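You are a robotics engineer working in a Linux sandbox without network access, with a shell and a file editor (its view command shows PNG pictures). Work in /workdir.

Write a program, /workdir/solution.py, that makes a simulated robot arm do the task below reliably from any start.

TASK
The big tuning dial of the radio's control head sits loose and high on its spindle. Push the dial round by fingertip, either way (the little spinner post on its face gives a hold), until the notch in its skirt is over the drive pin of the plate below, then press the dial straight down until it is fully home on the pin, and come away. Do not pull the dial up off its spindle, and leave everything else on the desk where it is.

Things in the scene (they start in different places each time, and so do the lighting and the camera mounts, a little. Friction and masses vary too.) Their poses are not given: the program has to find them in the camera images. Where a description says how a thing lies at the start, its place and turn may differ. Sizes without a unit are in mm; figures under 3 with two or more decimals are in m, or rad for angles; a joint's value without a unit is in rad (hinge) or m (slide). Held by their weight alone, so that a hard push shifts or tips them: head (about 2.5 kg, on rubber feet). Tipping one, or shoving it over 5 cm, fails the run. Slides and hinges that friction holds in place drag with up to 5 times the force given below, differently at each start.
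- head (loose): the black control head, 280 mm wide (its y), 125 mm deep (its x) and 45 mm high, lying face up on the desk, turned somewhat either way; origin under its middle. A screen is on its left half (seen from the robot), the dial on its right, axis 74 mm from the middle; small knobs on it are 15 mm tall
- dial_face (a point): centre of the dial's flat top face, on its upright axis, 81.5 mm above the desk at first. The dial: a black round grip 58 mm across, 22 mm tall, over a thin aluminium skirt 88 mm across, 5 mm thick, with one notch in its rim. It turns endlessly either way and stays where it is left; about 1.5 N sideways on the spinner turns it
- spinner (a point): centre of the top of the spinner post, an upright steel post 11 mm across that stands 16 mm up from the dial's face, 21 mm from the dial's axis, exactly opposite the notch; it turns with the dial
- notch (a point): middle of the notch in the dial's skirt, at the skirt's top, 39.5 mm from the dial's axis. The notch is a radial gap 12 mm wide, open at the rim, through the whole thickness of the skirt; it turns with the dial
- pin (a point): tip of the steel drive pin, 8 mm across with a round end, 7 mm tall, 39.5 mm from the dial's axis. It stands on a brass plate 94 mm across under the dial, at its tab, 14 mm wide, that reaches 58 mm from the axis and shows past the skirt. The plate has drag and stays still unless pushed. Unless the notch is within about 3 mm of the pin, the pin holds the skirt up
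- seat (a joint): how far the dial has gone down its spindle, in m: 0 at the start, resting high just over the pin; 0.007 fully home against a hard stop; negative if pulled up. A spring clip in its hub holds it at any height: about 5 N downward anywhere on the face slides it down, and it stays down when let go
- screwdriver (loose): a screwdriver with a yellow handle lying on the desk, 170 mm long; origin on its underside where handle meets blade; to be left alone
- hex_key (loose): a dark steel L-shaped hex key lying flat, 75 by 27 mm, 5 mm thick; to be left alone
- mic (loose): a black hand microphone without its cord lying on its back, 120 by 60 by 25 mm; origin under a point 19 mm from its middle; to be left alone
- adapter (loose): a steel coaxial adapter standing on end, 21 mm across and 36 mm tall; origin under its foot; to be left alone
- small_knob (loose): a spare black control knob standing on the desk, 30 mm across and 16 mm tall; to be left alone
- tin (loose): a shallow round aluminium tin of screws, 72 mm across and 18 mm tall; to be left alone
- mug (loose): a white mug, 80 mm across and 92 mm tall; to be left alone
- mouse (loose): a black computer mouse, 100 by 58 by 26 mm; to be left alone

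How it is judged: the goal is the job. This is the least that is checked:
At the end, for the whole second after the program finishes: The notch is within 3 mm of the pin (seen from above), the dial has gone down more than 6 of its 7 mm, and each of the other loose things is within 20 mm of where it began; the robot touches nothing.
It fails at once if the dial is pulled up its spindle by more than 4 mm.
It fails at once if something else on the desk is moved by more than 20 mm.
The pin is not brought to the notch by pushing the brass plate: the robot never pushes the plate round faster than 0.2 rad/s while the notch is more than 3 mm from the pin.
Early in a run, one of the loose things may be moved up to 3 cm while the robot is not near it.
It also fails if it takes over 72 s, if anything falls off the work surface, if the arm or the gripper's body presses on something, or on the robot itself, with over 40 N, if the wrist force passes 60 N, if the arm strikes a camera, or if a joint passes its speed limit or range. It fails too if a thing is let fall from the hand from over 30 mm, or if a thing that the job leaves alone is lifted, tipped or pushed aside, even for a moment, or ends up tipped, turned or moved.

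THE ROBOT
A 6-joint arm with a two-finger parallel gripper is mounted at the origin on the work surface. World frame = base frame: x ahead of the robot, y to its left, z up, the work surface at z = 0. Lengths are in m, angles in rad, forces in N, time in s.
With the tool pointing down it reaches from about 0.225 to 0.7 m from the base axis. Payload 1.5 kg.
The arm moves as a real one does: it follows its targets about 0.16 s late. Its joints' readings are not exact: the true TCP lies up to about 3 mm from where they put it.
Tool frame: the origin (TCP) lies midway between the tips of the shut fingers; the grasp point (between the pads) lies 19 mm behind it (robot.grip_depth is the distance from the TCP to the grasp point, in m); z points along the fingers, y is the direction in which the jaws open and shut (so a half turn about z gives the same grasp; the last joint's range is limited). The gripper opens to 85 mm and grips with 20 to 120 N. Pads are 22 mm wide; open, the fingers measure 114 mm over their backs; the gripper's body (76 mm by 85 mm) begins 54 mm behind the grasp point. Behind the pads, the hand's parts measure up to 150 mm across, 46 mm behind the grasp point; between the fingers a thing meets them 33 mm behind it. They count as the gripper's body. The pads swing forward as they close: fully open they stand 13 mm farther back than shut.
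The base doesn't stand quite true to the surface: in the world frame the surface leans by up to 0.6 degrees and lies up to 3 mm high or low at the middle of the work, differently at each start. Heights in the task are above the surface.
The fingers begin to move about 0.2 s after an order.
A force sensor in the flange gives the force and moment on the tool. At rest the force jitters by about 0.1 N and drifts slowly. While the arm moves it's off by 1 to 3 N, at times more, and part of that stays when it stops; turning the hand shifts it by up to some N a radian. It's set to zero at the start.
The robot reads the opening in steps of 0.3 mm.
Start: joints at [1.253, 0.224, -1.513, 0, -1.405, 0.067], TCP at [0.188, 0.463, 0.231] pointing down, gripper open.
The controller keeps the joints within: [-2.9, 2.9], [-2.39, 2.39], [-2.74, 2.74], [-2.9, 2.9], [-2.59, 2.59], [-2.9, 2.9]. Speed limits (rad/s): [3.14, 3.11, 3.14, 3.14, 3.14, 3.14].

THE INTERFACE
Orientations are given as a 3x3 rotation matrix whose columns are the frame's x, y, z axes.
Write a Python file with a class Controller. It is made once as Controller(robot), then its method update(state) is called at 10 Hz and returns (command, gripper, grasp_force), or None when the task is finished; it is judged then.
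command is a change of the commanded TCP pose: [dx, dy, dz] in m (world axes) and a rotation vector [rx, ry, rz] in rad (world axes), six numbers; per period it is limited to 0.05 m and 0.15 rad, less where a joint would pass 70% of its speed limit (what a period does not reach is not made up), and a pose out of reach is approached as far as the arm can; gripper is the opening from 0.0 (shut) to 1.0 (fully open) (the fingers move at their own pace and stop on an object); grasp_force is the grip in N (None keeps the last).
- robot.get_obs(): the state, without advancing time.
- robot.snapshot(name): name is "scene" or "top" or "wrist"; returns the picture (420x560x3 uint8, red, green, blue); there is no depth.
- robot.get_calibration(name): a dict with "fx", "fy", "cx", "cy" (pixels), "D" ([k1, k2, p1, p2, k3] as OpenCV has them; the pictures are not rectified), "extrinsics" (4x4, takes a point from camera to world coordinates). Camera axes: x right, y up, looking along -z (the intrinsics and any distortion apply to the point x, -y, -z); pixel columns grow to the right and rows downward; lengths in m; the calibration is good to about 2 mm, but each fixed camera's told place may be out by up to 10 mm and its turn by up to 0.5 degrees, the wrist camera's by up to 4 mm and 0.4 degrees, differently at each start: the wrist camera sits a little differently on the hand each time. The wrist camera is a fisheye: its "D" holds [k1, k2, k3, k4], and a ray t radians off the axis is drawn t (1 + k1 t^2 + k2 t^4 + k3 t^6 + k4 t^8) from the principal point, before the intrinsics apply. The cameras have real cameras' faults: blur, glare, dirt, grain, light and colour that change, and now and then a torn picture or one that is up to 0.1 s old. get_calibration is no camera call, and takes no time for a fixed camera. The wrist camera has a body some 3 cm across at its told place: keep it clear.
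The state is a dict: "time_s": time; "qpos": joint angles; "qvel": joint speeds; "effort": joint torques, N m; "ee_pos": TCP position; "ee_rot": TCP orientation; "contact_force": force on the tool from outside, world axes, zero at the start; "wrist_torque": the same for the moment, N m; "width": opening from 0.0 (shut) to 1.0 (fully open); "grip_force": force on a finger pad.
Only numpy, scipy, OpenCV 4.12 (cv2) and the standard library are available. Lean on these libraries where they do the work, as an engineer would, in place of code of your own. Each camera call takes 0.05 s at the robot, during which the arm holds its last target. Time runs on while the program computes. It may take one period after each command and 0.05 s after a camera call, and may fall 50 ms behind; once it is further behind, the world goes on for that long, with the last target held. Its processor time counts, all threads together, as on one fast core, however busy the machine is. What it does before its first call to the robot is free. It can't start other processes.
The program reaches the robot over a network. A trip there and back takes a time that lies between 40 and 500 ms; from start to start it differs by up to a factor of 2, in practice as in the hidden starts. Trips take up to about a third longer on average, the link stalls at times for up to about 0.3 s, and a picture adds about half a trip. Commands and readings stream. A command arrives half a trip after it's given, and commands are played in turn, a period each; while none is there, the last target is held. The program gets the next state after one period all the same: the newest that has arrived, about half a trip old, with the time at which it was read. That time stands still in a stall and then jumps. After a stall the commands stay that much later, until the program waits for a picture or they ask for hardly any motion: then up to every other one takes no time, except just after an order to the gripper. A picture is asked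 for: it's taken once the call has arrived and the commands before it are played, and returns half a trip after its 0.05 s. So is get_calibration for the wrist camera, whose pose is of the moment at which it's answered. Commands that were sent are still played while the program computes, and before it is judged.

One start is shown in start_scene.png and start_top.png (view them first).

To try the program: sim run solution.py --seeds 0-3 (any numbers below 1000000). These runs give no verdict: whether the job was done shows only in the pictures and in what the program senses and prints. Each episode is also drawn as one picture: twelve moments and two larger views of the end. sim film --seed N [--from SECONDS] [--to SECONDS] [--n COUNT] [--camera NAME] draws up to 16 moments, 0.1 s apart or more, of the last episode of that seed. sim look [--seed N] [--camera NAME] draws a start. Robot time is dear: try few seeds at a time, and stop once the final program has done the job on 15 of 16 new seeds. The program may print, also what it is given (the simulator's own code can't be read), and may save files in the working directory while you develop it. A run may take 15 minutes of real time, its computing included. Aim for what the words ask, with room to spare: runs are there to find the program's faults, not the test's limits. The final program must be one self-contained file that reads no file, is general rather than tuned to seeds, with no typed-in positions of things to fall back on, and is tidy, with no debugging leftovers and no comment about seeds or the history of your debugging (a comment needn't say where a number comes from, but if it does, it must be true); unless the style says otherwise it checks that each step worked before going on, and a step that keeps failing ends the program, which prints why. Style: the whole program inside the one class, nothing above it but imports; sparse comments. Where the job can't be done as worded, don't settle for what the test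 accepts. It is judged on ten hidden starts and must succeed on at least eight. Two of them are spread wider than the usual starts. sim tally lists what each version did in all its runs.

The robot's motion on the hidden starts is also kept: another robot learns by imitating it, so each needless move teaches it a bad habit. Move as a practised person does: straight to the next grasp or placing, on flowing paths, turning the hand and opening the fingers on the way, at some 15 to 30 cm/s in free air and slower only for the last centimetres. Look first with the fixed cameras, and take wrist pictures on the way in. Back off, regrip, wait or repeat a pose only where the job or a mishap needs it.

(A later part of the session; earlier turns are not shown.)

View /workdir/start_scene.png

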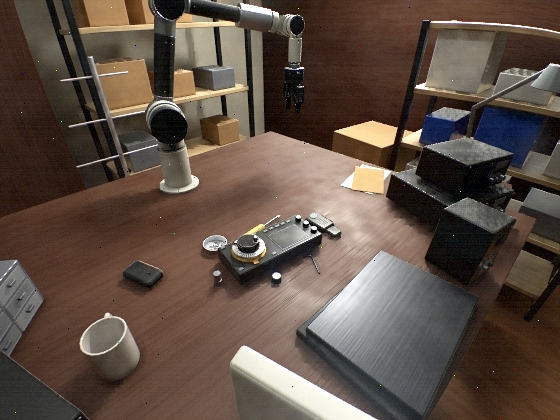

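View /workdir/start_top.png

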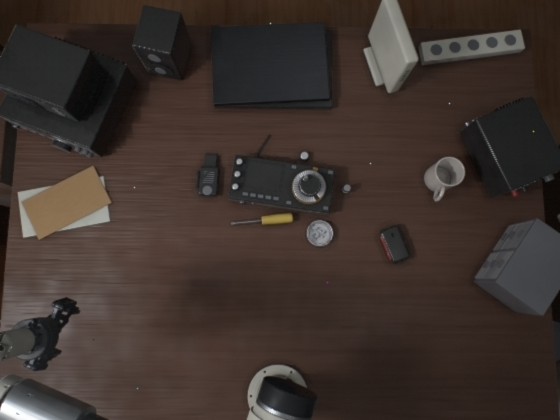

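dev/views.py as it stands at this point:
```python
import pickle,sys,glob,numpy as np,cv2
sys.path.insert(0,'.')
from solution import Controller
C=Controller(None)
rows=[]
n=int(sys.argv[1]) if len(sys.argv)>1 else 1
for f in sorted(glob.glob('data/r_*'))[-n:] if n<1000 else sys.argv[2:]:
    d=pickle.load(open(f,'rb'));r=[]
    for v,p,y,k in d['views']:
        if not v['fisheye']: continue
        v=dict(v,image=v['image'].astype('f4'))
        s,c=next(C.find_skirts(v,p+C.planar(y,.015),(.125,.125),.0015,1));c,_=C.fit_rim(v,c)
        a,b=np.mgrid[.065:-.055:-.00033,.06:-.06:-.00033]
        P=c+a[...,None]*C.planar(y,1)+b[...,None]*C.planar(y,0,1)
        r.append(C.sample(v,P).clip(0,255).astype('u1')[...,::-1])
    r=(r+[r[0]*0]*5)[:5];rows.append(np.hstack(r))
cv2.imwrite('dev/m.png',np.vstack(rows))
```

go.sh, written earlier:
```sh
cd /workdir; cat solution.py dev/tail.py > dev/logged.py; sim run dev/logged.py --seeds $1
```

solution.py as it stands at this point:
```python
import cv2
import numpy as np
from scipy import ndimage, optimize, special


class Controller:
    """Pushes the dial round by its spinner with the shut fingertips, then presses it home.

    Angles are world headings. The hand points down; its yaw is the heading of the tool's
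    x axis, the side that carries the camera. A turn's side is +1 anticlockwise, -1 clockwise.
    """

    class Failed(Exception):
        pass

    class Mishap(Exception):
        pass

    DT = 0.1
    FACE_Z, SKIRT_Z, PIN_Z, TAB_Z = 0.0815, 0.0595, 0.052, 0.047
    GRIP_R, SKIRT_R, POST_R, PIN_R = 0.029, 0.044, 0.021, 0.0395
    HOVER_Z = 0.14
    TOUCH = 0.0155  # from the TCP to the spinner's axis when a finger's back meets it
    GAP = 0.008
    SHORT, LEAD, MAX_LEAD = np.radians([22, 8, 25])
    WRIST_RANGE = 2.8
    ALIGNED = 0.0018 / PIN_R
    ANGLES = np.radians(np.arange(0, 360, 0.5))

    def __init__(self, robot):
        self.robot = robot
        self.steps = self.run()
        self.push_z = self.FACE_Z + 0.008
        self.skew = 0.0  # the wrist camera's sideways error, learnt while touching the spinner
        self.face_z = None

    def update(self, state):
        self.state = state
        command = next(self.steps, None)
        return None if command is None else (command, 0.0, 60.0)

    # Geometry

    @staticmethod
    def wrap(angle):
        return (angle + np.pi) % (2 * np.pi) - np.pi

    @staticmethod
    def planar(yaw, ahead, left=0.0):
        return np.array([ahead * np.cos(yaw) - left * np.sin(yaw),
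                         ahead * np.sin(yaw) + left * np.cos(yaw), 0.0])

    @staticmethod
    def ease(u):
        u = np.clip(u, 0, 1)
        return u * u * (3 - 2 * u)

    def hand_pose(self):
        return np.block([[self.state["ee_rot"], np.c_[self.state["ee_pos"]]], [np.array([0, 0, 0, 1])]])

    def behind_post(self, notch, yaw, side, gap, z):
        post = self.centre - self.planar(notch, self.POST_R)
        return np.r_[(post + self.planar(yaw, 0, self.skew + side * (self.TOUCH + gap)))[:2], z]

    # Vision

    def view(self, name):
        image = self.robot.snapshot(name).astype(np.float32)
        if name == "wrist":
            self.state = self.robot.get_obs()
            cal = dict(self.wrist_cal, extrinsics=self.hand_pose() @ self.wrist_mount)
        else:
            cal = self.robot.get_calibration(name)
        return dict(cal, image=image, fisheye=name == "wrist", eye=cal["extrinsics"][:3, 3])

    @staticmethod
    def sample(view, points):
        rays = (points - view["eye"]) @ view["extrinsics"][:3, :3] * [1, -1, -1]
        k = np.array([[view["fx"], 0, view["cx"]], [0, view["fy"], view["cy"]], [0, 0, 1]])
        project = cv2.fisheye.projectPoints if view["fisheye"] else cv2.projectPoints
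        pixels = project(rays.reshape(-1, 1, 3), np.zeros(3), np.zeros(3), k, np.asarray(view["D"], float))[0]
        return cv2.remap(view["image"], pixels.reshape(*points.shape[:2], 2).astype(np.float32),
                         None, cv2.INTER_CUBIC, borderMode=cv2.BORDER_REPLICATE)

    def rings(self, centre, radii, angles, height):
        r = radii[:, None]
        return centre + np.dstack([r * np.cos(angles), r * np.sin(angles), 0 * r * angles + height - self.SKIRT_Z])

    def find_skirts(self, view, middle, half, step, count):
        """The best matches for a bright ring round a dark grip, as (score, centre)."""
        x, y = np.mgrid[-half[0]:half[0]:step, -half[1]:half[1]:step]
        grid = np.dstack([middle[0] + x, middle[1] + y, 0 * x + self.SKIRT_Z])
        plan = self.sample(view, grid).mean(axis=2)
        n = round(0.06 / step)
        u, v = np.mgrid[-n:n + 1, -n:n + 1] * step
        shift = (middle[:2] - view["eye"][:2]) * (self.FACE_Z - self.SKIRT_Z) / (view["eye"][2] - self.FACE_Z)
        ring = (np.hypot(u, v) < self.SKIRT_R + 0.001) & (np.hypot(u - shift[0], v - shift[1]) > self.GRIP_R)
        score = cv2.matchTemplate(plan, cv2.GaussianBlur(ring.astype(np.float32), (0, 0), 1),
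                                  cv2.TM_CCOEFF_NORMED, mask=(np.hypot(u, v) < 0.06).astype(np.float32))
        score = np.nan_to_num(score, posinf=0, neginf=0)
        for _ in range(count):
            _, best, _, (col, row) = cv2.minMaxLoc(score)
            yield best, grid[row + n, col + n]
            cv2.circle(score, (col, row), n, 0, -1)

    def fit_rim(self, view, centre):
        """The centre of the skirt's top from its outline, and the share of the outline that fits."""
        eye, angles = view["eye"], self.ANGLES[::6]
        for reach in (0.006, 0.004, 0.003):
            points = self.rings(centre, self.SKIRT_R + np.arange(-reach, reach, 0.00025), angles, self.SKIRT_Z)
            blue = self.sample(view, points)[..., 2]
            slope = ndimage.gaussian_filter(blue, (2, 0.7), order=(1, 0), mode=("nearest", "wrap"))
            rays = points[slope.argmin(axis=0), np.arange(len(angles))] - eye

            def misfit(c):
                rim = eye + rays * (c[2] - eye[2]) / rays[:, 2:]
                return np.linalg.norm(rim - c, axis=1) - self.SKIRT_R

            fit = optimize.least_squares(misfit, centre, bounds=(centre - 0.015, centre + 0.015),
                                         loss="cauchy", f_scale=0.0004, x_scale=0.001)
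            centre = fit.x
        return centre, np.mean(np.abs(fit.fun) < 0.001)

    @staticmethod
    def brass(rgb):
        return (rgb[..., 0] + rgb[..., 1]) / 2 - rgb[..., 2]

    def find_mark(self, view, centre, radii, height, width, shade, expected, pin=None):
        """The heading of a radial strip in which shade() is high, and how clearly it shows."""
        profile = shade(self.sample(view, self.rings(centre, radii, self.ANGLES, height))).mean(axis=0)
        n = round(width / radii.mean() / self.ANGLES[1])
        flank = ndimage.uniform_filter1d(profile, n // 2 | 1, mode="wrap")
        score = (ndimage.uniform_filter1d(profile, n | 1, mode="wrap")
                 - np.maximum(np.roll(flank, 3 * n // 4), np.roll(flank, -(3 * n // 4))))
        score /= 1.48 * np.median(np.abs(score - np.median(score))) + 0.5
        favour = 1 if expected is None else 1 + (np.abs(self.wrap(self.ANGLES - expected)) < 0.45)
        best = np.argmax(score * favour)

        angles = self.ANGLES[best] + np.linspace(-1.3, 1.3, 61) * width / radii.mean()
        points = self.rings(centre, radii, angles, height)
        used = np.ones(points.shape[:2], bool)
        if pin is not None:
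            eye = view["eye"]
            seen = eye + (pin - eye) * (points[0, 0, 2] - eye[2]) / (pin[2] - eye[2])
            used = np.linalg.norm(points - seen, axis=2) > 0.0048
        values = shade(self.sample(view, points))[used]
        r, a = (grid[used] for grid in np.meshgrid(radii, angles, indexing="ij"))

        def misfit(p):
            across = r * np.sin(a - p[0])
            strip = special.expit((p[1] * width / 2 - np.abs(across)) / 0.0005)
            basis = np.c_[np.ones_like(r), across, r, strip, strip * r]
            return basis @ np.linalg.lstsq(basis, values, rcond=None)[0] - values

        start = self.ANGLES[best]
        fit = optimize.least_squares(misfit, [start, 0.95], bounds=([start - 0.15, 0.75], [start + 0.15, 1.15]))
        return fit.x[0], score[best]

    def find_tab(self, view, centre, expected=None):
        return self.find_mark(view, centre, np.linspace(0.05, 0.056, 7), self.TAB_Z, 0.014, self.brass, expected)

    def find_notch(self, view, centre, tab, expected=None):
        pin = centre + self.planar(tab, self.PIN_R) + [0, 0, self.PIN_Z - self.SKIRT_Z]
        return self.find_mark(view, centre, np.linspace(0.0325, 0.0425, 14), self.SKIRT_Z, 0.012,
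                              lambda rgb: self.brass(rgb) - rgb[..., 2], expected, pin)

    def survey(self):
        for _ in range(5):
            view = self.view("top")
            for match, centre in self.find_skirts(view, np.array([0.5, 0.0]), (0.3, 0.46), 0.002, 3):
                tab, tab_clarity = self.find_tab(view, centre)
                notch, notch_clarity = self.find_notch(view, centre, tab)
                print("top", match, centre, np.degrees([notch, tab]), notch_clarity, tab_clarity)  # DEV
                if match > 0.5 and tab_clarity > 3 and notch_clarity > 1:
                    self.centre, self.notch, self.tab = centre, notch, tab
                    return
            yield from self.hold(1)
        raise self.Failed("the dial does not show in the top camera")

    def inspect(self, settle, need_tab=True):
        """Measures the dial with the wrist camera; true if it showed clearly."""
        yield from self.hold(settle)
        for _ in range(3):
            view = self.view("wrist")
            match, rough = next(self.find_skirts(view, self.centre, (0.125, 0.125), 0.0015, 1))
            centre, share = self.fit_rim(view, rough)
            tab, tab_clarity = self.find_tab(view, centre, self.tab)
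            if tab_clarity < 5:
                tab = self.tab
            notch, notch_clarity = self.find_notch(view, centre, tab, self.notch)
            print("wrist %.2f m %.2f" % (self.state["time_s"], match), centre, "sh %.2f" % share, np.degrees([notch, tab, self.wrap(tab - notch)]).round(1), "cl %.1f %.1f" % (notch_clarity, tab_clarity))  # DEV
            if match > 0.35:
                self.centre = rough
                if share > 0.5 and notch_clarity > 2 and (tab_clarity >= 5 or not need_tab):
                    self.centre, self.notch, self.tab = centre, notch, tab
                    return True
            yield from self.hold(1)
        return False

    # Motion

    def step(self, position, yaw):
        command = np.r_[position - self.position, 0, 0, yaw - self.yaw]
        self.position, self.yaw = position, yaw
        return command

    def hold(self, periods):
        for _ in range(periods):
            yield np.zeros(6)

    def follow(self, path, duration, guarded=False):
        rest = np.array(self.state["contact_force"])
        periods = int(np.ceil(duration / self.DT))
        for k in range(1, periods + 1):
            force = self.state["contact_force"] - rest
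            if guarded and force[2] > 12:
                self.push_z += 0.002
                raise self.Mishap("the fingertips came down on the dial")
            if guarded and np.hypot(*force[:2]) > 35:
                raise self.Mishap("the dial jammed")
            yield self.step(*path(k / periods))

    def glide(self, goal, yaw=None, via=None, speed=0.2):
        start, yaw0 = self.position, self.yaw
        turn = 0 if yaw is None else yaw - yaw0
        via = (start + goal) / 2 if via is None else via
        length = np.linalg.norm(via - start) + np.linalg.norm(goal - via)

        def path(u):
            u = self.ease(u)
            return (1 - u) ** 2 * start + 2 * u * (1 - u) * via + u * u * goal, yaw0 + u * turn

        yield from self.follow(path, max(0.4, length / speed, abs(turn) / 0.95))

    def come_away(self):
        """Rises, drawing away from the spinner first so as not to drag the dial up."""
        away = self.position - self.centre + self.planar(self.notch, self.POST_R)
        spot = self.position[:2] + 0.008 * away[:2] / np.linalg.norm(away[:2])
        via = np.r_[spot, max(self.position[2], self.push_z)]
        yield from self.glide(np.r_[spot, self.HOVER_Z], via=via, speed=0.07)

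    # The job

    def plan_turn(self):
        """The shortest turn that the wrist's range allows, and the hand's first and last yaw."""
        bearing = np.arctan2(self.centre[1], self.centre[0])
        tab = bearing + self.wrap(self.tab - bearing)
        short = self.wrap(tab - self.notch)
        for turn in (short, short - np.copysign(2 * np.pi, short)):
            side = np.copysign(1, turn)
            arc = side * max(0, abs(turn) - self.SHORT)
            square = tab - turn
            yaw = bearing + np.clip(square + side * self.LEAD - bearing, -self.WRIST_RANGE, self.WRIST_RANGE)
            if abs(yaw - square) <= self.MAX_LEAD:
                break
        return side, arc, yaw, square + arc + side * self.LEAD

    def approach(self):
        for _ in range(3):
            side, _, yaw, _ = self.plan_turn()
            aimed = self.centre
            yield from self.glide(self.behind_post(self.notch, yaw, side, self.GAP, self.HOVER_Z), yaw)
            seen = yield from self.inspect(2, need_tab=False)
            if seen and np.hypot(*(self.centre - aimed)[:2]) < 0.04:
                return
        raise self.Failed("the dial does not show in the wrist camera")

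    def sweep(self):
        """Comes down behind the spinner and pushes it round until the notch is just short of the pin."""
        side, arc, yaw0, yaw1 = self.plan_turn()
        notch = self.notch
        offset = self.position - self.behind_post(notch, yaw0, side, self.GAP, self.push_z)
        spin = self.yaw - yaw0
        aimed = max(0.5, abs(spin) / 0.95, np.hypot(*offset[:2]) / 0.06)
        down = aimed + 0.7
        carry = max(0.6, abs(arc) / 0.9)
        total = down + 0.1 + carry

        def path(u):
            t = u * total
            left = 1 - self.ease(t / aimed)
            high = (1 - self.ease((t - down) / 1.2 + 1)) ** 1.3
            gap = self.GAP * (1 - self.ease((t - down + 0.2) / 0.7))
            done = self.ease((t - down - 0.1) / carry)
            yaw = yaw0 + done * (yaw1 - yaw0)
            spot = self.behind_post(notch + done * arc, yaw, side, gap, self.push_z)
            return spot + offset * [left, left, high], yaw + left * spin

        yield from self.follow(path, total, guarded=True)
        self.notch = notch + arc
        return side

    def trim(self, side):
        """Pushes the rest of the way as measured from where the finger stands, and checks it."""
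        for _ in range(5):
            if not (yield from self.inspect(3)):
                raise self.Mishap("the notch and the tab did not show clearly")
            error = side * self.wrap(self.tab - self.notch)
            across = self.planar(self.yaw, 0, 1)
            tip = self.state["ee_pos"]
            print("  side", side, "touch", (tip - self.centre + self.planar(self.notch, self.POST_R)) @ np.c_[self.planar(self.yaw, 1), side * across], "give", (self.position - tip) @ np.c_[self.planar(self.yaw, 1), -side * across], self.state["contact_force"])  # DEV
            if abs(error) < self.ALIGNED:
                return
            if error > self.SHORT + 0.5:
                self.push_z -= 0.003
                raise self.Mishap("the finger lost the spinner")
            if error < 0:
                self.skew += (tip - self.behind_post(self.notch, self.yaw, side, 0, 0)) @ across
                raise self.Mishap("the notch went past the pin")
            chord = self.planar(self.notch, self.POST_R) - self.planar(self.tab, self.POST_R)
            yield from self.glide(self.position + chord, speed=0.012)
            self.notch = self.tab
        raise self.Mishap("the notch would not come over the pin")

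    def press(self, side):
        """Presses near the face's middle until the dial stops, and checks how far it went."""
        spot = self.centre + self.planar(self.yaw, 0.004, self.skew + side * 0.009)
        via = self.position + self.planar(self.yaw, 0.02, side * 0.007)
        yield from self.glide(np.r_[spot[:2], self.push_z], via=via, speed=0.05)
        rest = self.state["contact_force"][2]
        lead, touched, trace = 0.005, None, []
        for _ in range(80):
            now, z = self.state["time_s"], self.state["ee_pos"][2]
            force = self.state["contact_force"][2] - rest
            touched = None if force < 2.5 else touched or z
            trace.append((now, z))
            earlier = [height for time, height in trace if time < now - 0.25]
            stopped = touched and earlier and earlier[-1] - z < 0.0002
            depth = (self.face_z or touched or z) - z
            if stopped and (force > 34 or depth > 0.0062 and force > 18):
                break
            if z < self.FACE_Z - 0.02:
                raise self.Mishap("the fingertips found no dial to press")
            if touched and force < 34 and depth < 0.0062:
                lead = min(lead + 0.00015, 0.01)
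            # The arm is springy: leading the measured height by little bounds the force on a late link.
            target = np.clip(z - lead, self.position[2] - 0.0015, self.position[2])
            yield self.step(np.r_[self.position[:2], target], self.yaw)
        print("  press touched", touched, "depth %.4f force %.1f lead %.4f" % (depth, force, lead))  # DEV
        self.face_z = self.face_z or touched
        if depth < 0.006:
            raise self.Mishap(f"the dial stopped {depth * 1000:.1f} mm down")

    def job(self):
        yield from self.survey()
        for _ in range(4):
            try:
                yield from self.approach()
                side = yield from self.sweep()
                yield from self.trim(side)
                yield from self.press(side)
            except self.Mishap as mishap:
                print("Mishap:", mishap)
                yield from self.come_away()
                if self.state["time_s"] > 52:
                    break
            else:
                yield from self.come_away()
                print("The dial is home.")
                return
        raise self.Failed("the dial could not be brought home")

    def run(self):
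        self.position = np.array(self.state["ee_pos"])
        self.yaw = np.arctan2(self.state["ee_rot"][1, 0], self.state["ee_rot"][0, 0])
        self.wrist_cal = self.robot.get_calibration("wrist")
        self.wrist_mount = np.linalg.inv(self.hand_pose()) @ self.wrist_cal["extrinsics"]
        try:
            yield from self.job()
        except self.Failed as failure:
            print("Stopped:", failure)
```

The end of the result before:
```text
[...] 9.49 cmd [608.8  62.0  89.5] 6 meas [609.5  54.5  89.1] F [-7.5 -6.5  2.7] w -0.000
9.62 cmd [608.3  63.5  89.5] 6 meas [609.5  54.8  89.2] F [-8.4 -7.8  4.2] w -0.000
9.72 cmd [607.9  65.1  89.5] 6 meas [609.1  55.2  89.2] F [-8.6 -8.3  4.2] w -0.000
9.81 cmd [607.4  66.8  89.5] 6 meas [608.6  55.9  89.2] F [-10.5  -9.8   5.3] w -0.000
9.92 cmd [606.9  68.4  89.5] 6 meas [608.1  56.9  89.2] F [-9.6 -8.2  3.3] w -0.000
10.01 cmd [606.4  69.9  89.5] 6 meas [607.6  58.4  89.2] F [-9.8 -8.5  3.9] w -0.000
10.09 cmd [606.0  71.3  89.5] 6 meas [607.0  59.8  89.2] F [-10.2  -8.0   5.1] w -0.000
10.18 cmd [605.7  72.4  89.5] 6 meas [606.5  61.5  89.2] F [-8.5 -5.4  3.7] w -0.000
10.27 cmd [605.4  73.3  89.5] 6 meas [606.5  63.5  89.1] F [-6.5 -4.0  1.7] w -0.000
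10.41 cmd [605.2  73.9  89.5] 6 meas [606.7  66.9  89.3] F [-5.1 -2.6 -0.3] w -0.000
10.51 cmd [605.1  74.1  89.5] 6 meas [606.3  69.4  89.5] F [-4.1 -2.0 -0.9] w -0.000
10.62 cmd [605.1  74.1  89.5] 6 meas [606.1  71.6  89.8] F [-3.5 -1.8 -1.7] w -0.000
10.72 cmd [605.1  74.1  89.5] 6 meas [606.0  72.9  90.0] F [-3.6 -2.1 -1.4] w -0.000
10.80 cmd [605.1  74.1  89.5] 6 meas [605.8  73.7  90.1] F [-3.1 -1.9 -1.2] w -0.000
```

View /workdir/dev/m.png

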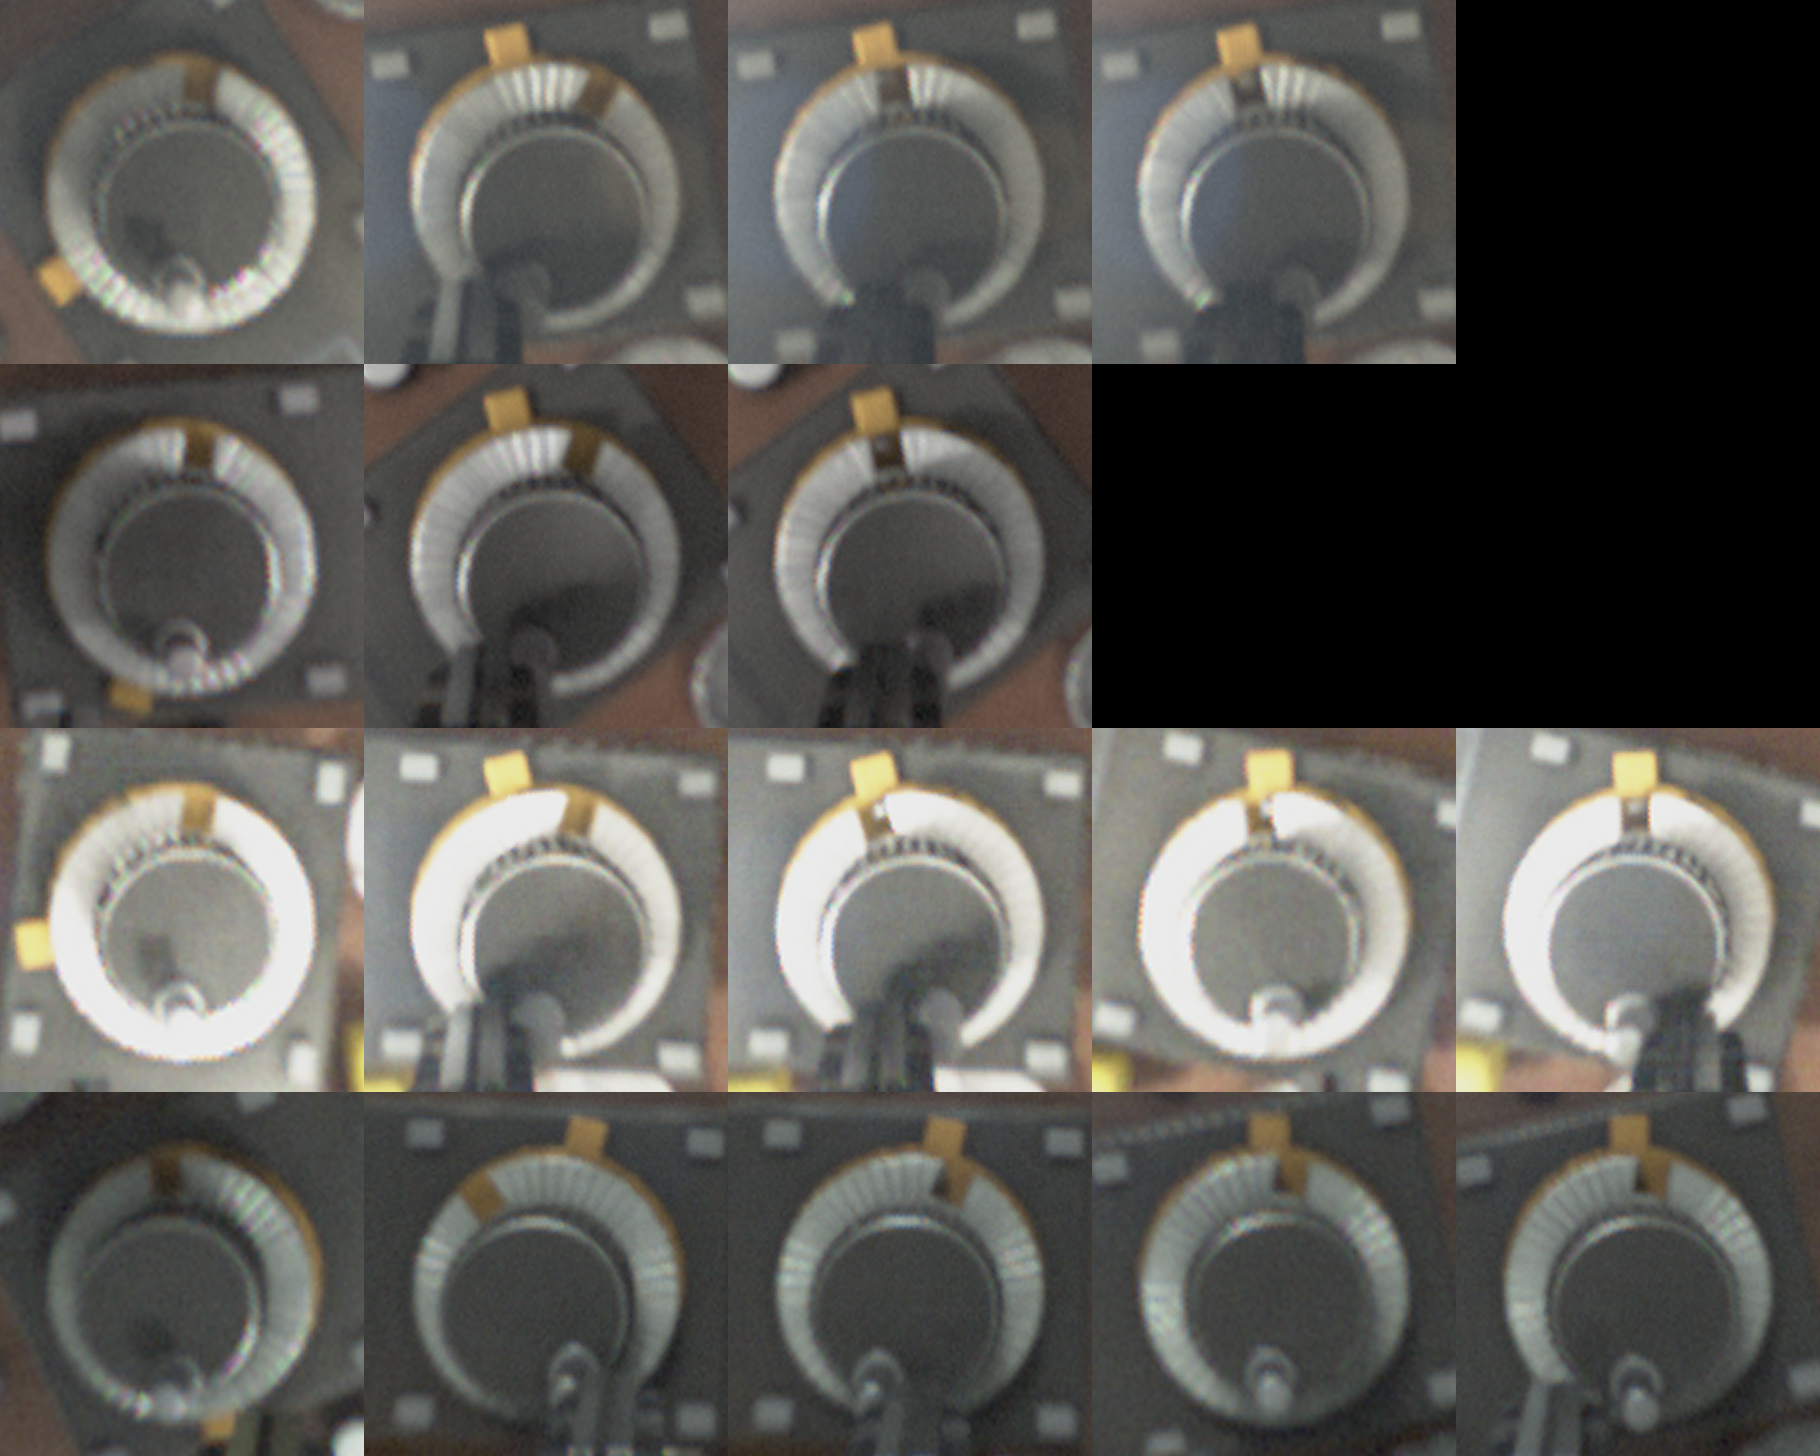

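```bash
cd /workdir; python3 - <<'E'
s=open('solution.py').read()
def rep(a,b):
    global s
    assert s.count(a)==1,a
    s=s.replace(a,b)
def between(a,b,new):
    global s
    i,j=s.index(a),s.index(b); s=s[:i]+new+s[j:]
rep('''Pushes the dial round by its spinner with the shut fingertips, then presses it home.''','''Pushes the dial round with one fingertip pad on its spinner, then presses it home.''')
between("    TOUCH = ","    SHORT,",'''    OPENING, FULL_OPENING = 0.03, 0.085
    SLACK = (OPENING - 0.011) / 2  # between either pad and a spinner that stands midway
''')
rep("np.radians([22, 8, 25])","np.radians([18, 6, 25])")
between("        self.skew = 0.0","        self.face_z = None",'''        self.opening = self.OPENING
        self.side = 0
''')
rep("(command, 0.0, 60.0)","(command, self.opening / self.FULL_OPENING, 60.0)")
between("    def behind_post","    # Vision",'''    def astride(self, notch, yaw, z, side=0):
        """The TCP with the spinner between the fingers: midway, or against the pad that pushes it."""
        post = self.centre - self.planar(notch, self.POST_R)
        return np.r_[(post - self.planar(yaw, 0, side * self.SLACK))[:2], z]

''')
between("    def come_away","    # The job",'''    def come_away(self):
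        """Rises, drawing the pad off the spinner first so as not to drag the dial up."""
        spot = self.position + self.planar(self.yaw, 0, self.side * self.SLACK)
        self.side = 0
        via = np.r_[spot[:2], max(spot[2], self.push_z)]
        yield from self.glide(np.r_[spot[:2], self.HOVER_Z], via=via, speed=0.08)

''')
between("    def approach","    def job",'''    def approach(self):
        self.opening = self.OPENING
        for _ in range(3):
            yaw, aimed = self.plan_turn()[2], self.centre
            yield from self.glide(self.astride(self.notch, yaw, self.HOVER_Z), yaw)
            seen = yield from self.inspect(2, need_tab=False)
            if seen and np.hypot(*(self.centre - aimed)[:2]) < 0.04:
                return
        raise self.Failed("the dial does not show in the wrist camera")

    def sweep(self):
        """Comes down by the spinner and pushes it round until the notch is just short of the pin."""
        self.side, arc, yaw0, yaw1 = self.plan_turn()
        notch = self.notch
        offset = self.position - self.astride(notch, yaw0, self.push_z)
        spin = self.yaw - yaw0
        aimed = max(0.5, abs(spin) / 0.95, np.hypot(*offset[:2]) / 0.05)
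        down = aimed + 0.7
        carry = max(0.6, abs(arc) / 0.9)
        total = down + 0.1 + carry

        def path(u):
            t = u * total
            left = 1 - self.ease(t / aimed)
            high = 1 - self.ease((t - down) / 1.2 + 1)
            close = self.ease((t - down + 0.2) / 0.7)
            done = self.ease((t - down - 0.1) / carry)
            yaw = yaw0 + done * (yaw1 - yaw0)
            spot = self.astride(notch + done * arc, yaw, self.push_z, close * self.side)
            return spot + offset * [left, left, high], yaw + left * spin

        yield from self.follow(path, total, guarded=True)
        self.notch = notch + arc

    def trim(self):
        """Pushes the rest of the way, as measured from where the finger stands, and checks it."""
        for attempt in range(7):
            if not (yield from self.inspect(3)):
                raise self.Mishap("the notch and the tab did not show clearly")
            error = self.wrap(self.tab - self.notch)
            ahead = self.planar(self.yaw, 0, -self.side)
            give = (self.position - self.state["ee_pos"]) @ ahead
            print("  side", self.side, "touch", (self.state["ee_pos"] - self.astride(self.notch, self.yaw, 0, self.side)) @ np.c_[self.planar(self.yaw, 1), ahead], "give %.4f" % give, self.state["contact_force"], "w %.3f g %.1f" % (self.state["width"], self.state["grip_force"]))  # DEV
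            if abs(error) < self.ALIGNED:
                return
            if abs(error) > self.SHORT + 0.7:
                self.push_z -= 0.003
                raise self.Mishap("the finger lost the spinner")
            move = self.planar(self.notch, self.POST_R) - self.planar(self.tab, self.POST_R)
            if error * self.side < 0:
                move -= ahead * (2 * self.SLACK + give - 0.001)
                self.side = -self.side
            elif attempt == 0:
                move -= ahead * give / 2
            yield from self.glide(self.position + move, speed=0.015)
            self.notch = self.tab
        raise self.Mishap("the notch would not come over the pin")

    def press(self):
        """Presses the face's middle with the shut fingertips until the dial stops, and checks the depth."""
        spot = self.position + self.planar(self.yaw, self.POST_R + 0.005, self.side * self.SLACK)
        self.side = 0
        yield from self.glide(spot, speed=0.05)
        self.opening = 0.0
        yield from self.hold(2)

        # The arm is a spring, stiffer near its base: leading the measured height by only
        # a little bounds the force however late the readings are.
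        stiffness = 1800 / np.sum(spot[:2] ** 2)
        rest = self.state["contact_force"][2]
        touched, drag, extra, trace = None, 0.0, 0.0, []
        for _ in range(120):
            now, z = self.state["time_s"], self.state["ee_pos"][2]
            force = self.state["contact_force"][2] - rest
            touched = (touched or z) if force > 2.5 else None
            face = self.face_z or touched or z
            depth = face - z
            trace.append((now, z))
            fall = next((height - z for time, height in reversed(trace) if time < now - 0.15), np.inf)
            if touched and depth < 0.006 and fall > 0.0004:
                drag = force
            if touched and fall < 0.0002 and (force > 35 or depth > 0.0062 and force > drag + 5):
                break
            if z < self.FACE_Z - 0.02:
                raise self.Mishap("the fingertips found no dial to press")
            target = max(self.position[2] - 0.0015, z - (26 + extra) / stiffness,
                         face - self.TRAVEL - (drag + 11 + extra) / stiffness)
            if touched and fall < 0.0006 and force < 35 and target > self.position[2] - 0.0005:
                extra = min(extra + 0.8, 20)
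            yield self.step(np.r_[spot[:2], min(target, self.position[2])], self.yaw)
        print("  press touched %.4f depth %.4f force %.1f drag %.1f extra %.1f" % (touched or 0, depth, force, drag, extra))  # DEV
        self.face_z = self.face_z or touched
        if depth < 0.0062:
            raise self.Mishap(f"the dial stopped {depth * 1000:.1f} mm down")

''')
rep('''                side = yield from self.sweep()
                yield from self.trim(side)
                yield from self.press(side)''','''                yield from self.sweep()
                yield from self.trim()
                yield from self.press()''')
open('solution.py','w').write(s)
E
sh dev/go.sh 0-3; python3 dev/views.py 4
```

View /workdir/dev/m.png

```text
seed 0: stopped at 13.56 s: the program stopped with an error, or used up its computing time (13.56 s, 0.16 s of it while the program computed)
  peaks (forces smoothed over 0.04 s; joint_speed as a share of its limit): {'wrist_N': 6.97, 'joint_speed': 0.42}
  printed:
    Traceback (most recent call last):
      File "/workdir/dev/logged.py", line 392, in update
        c=super().update(st); s.log.append((st,s.position.copy(),s.yaw))
      File "/workdir/dev/logged.py", line 40, in update
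        command = next(self.steps, None)
      File "/workdir/dev/logged.py", line 380, in run
        yield from self.job()
      File "/workdir/dev/logged.py", line 362, in job
        yield from self.press()
      File "/workdir/dev/logged.py", line 346, in press
        face - self.TRAVEL - (drag + 11 + extra) / stiffness)
               ^^^^^^^^^^^
    AttributeError: 'Controller' object has no attribute 'TRAVEL'
    top 0.782148540019989 [ 0.486  -0.066   0.0595] [246.4396 355.4216] 9.809615 19.514341
    wrist 4.36 m 0.76 [ 0.4801 -0.0637  0.0701] sh 0.89 [246.1 355.4 109.3] cl 26.6 20.5
    wrist 8.11 m 0.63 [ 0.4787 -0.0662  0.0683] sh 0.89 [315.2 355.8  40.7] cl 15.7 20.3
      side 1.0 touch [-0.0033  0.0008] give 0.0041 [ 2.9032 -0.5439  2.2694] w 0.353 g 2.2
    wrist 9.59 m 0.57 [ 0.4789 -0.0665  0.069 ] sh 0.94 [  1.6 355.5  -6. ] cl 7.4 21.5
      side 1.0 touch [-0.0023  0.0003] give 0.0003 [ 5.9798 -4.8    -1.1007] w 0.353 g 0.7
    wrist 11.65 m 0.66 [ 0.4786 -0.0661  0.0681] sh 0.87 [  0.3 355.9  -4.4] cl 10.8 21.1
      side -1.0 touch [-0.0027  0.0003] give -0.0002 [ 3.1099 -7.8902  0.2572] w 0.353 g 0.8
    wrist 12.66 m 0.66 [ 0.4786 -0.0661  0.068 ] sh 0.83 [355.5 356.    0.5] cl 11.6 20.9
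      side -1.0 touch [-0.0026  0.0003] give -0.0003 [ 1.6552 -7.8595  0.9501] w 0.353 g 1.2
seed 1: stopped at 14.85 s: the program stopped with an error, or used up its computing time (14.85 s, 0.17 s of it while the program computed)
  peaks (forces smoothed over 0.04 s; joint_speed as a share of its limit): {'wrist_N': 9.49, 'joint_speed': 0.43}
  printed:
    Traceback (most recent call last):
      File "/workdir/dev/logged.py", line 392, in update
        c=super().update(st); s.log.append((st,s.position.copy(),s.yaw))
      File "/workdir/dev/logged.py", line 40, in update
        command = next(self.steps, None)
      File "/workdir/dev/logged.py", line 380, in run
        yield from self.job()
      File "/workdir/dev/logged.py", line 362, in job
        yield from self.press()
      File "/workdir/dev/logged.py", line 346, in press
        face - self.TRAVEL - (drag + 11 + extra) / stiffness)
               ^^^^^^^^^^^
    AttributeError: 'Controller' object has no attribute 'TRAVEL'
    top 0.7027616500854492 [0.62   0.092  0.0595] [168.5071 353.5798] 2.6997452 17.785582
    wrist 4.15 m 0.60 [0.629  0.0776 0.0622] sh 0.88 [ 167.6  353.6 -173.9] cl 6.2 30.7
    wrist 9.23 m 0.75 [0.6268 0.0828 0.0619] sh 0.88 [ 37.2 353.4 -43.8] cl 6.2 27.1
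      side -1.0 touch [-0.0031 -0.0022] give 0.0057 [-6.4624 -4.8901  1.6747] w 0.353 g 2.0
    wrist 10.76 m 0.78 [0.6264 0.0829 0.0617] sh 0.80 [344.5 353.5   9.1] cl 7.0 29.9
      side -1.0 touch [-0.0015 -0.0026] give -0.0001 [-2.7689 -1.6266 -1.1549] w 0.353 g 0.7
    wrist 12.93 m 0.75 [0.6265 0.0826 0.0617] sh 0.86 [345.5 353.5   8. ] cl 5.3 34.2
      side 1.0 touch [-0.0027  0.0033] give 0.0007 [-6.3844  2.9405  1.7084] w 0.353 g 1.2
    wrist 13.96 m 0.75 [0.6265 0.0828 0.0616] sh 0.87 [355.3 353.3  -2. ] cl 4.6 25.8
      side 1.0 touch [-0.0026  0.0035] give 0.0001 [-6.1549  2.5016 -0.0597] w 0.353 g 1.0
seed 2: stopped at 15.02 s: the program stopped with an error, or used up its computing time (15.02 s, 0.18 s of it while the program computed)
  peaks (forces smoothed over 0.04 s; joint_speed as a share of its limit): {'wrist_N': 13.69, 'joint_speed': 0.41}
  printed:
    Traceback (most recent call last):
      File "/workdir/dev/logged.py", line 392, in update
        c=super().update(st); s.log.append((st,s.position.copy(),s.yaw))
      File "/workdir/dev/logged.py", line 40, in update
        command = next(self.steps, None)
      File "/workdir/dev/logged.py", line 380, in run
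        yield from self.job()
      File "/workdir/dev/logged.py", line 362, in job
        yield from self.press()
      File "/workdir/dev/logged.py", line 346, in press
        face - self.TRAVEL - (drag + 11 + extra) / stiffness)
               ^^^^^^^^^^^
    AttributeError: 'Controller' object has no attribute 'TRAVEL'
    top 0.7338069677352905 [ 0.554  -0.004   0.0595] [223.7742 359.7426] 3.4445136 8.827979
    wrist 4.97 m 0.68 [ 0.5453 -0.0003  0.0616] sh 0.78 [222.7  -0.4 136.9] cl 4.8 39.5
    wrist 9.28 m 0.55 [ 0.5412 -0.0042  0.0615] sh 0.85 [308.9  -0.1  51. ] cl 6.0 20.8
      side 1.0 touch [-0.0031  0.0011] give 0.0053 [-4.5384  6.6755  2.694 ] w 0.353 g 3.3
    wrist 11.04 m 0.49 [ 0.5414 -0.0045  0.0614] sh 0.85 [ 8.8 -0.1 -8.9] cl 6.6 42.1
      side 1.0 touch [-0.0022 -0.0001] give 0.0003 [-0.0924  0.5984 -1.2978] w 0.353 g 0.7
    wrist 13.14 m 0.60 [ 0.5412 -0.0042  0.061 ] sh 0.84 [ 5.8  0.  -5.8] cl 6.9 22.9
      side -1.0 touch [-0.0031  0.0006] give 0.0002 [-4.5211 -3.7498  1.8462] w 0.353 g 1.3
    wrist 14.15 m 0.61 [ 0.541  -0.0042  0.0609] sh 0.85 [-1.2 -0.   1.1] cl 7.3 22.9
      side -1.0 touch [-0.0028  0.0007] give -0.0003 [-3.9803 -3.1169  0.4859] w 0.353 g 1.1
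seed 3: stopped at 15.80 s: the program stopped with an error, or used up its computing time (15.8 s, 0.17 s of it while the program computed)
  peaks (forces smoothed over 0.04 s; joint_speed as a share of its limit): {'wrist_N': 6.05, 'joint_speed': 0.41}
  printed:
    Traceback (most recent call last):
      File "/workdir/dev/logged.py", line 392, in update
        c=super().update(st); s.log.append((st,s.position.copy(),s.yaw))
      File "/workdir/dev/logged.py", line 40, in update
        command = next(self.steps, None)
      File "/workdir/dev/logged.py", line 380, in run
        yield from self.job()
      File "/workdir/dev/logged.py", line 362, in job
        yield from self.press()
      File "/workdir/dev/logged.py", line 346, in press
        face - self.TRAVEL - (drag + 11 + extra) / stiffness)
               ^^^^^^^^^^^
    AttributeError: 'Controller' object has no attribute 'TRAVEL'
    top 0.7366197109222412 [ 0.582  -0.054   0.0595] [188.532  358.5585] 11.456862 21.965496
    wrist 5.44 m 0.74 [ 0.5809 -0.0452  0.0639] sh 0.86 [187.3 358.6 171.3] cl 18.3 29.1
    wrist 10.47 m 0.64 [ 0.5812 -0.0456  0.0629] sh 0.87 [324.6 358.7  34.2] cl 5.8 50.9
      side 1.0 touch [-0.0036  0.0013] give 0.0041 [-3.1639  3.309   0.1897] w 0.353 g 2.0
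    wrist 11.82 m 0.60 [ 0.5815 -0.0459  0.0632] sh 0.78 [  4.9 358.9  -6. ] cl 7.2 49.7
      side 1.0 touch [-0.0026  0.0006] give 0.0003 [ 0.27   -0.0266 -2.2822] w 0.353 g 0.6
    wrist 13.88 m 0.68 [ 0.5813 -0.0456  0.0623] sh 0.86 [  3.7 359.   -4.7] cl 7.4 44.2
      side -1.0 touch [-0.003  -0.0001] give -0.0001 [-0.7728 -3.2038  0.2091] w 0.353 g 0.8
    wrist 14.92 m 0.68 [ 0.5815 -0.0456  0.062 ] sh 0.87 [ -0.6 358.9  -0.5] cl 8.9 46.5
      side -1.0 touch [-0.0031 -0.    ] give -0.0001 [-3.1176 -3.7515 -0.0854] w 0.353 g 1.1
seed 0 drawn, picture: /workdir/pics/film_14_0.png
seed 1 drawn, picture: /workdir/pics/film_14_1.png
seed 2 drawn, picture: /workdir/pics/film_14_2.png
seed 3 drawn, picture: /workdir/pics/film_14_3.png
4 run
```

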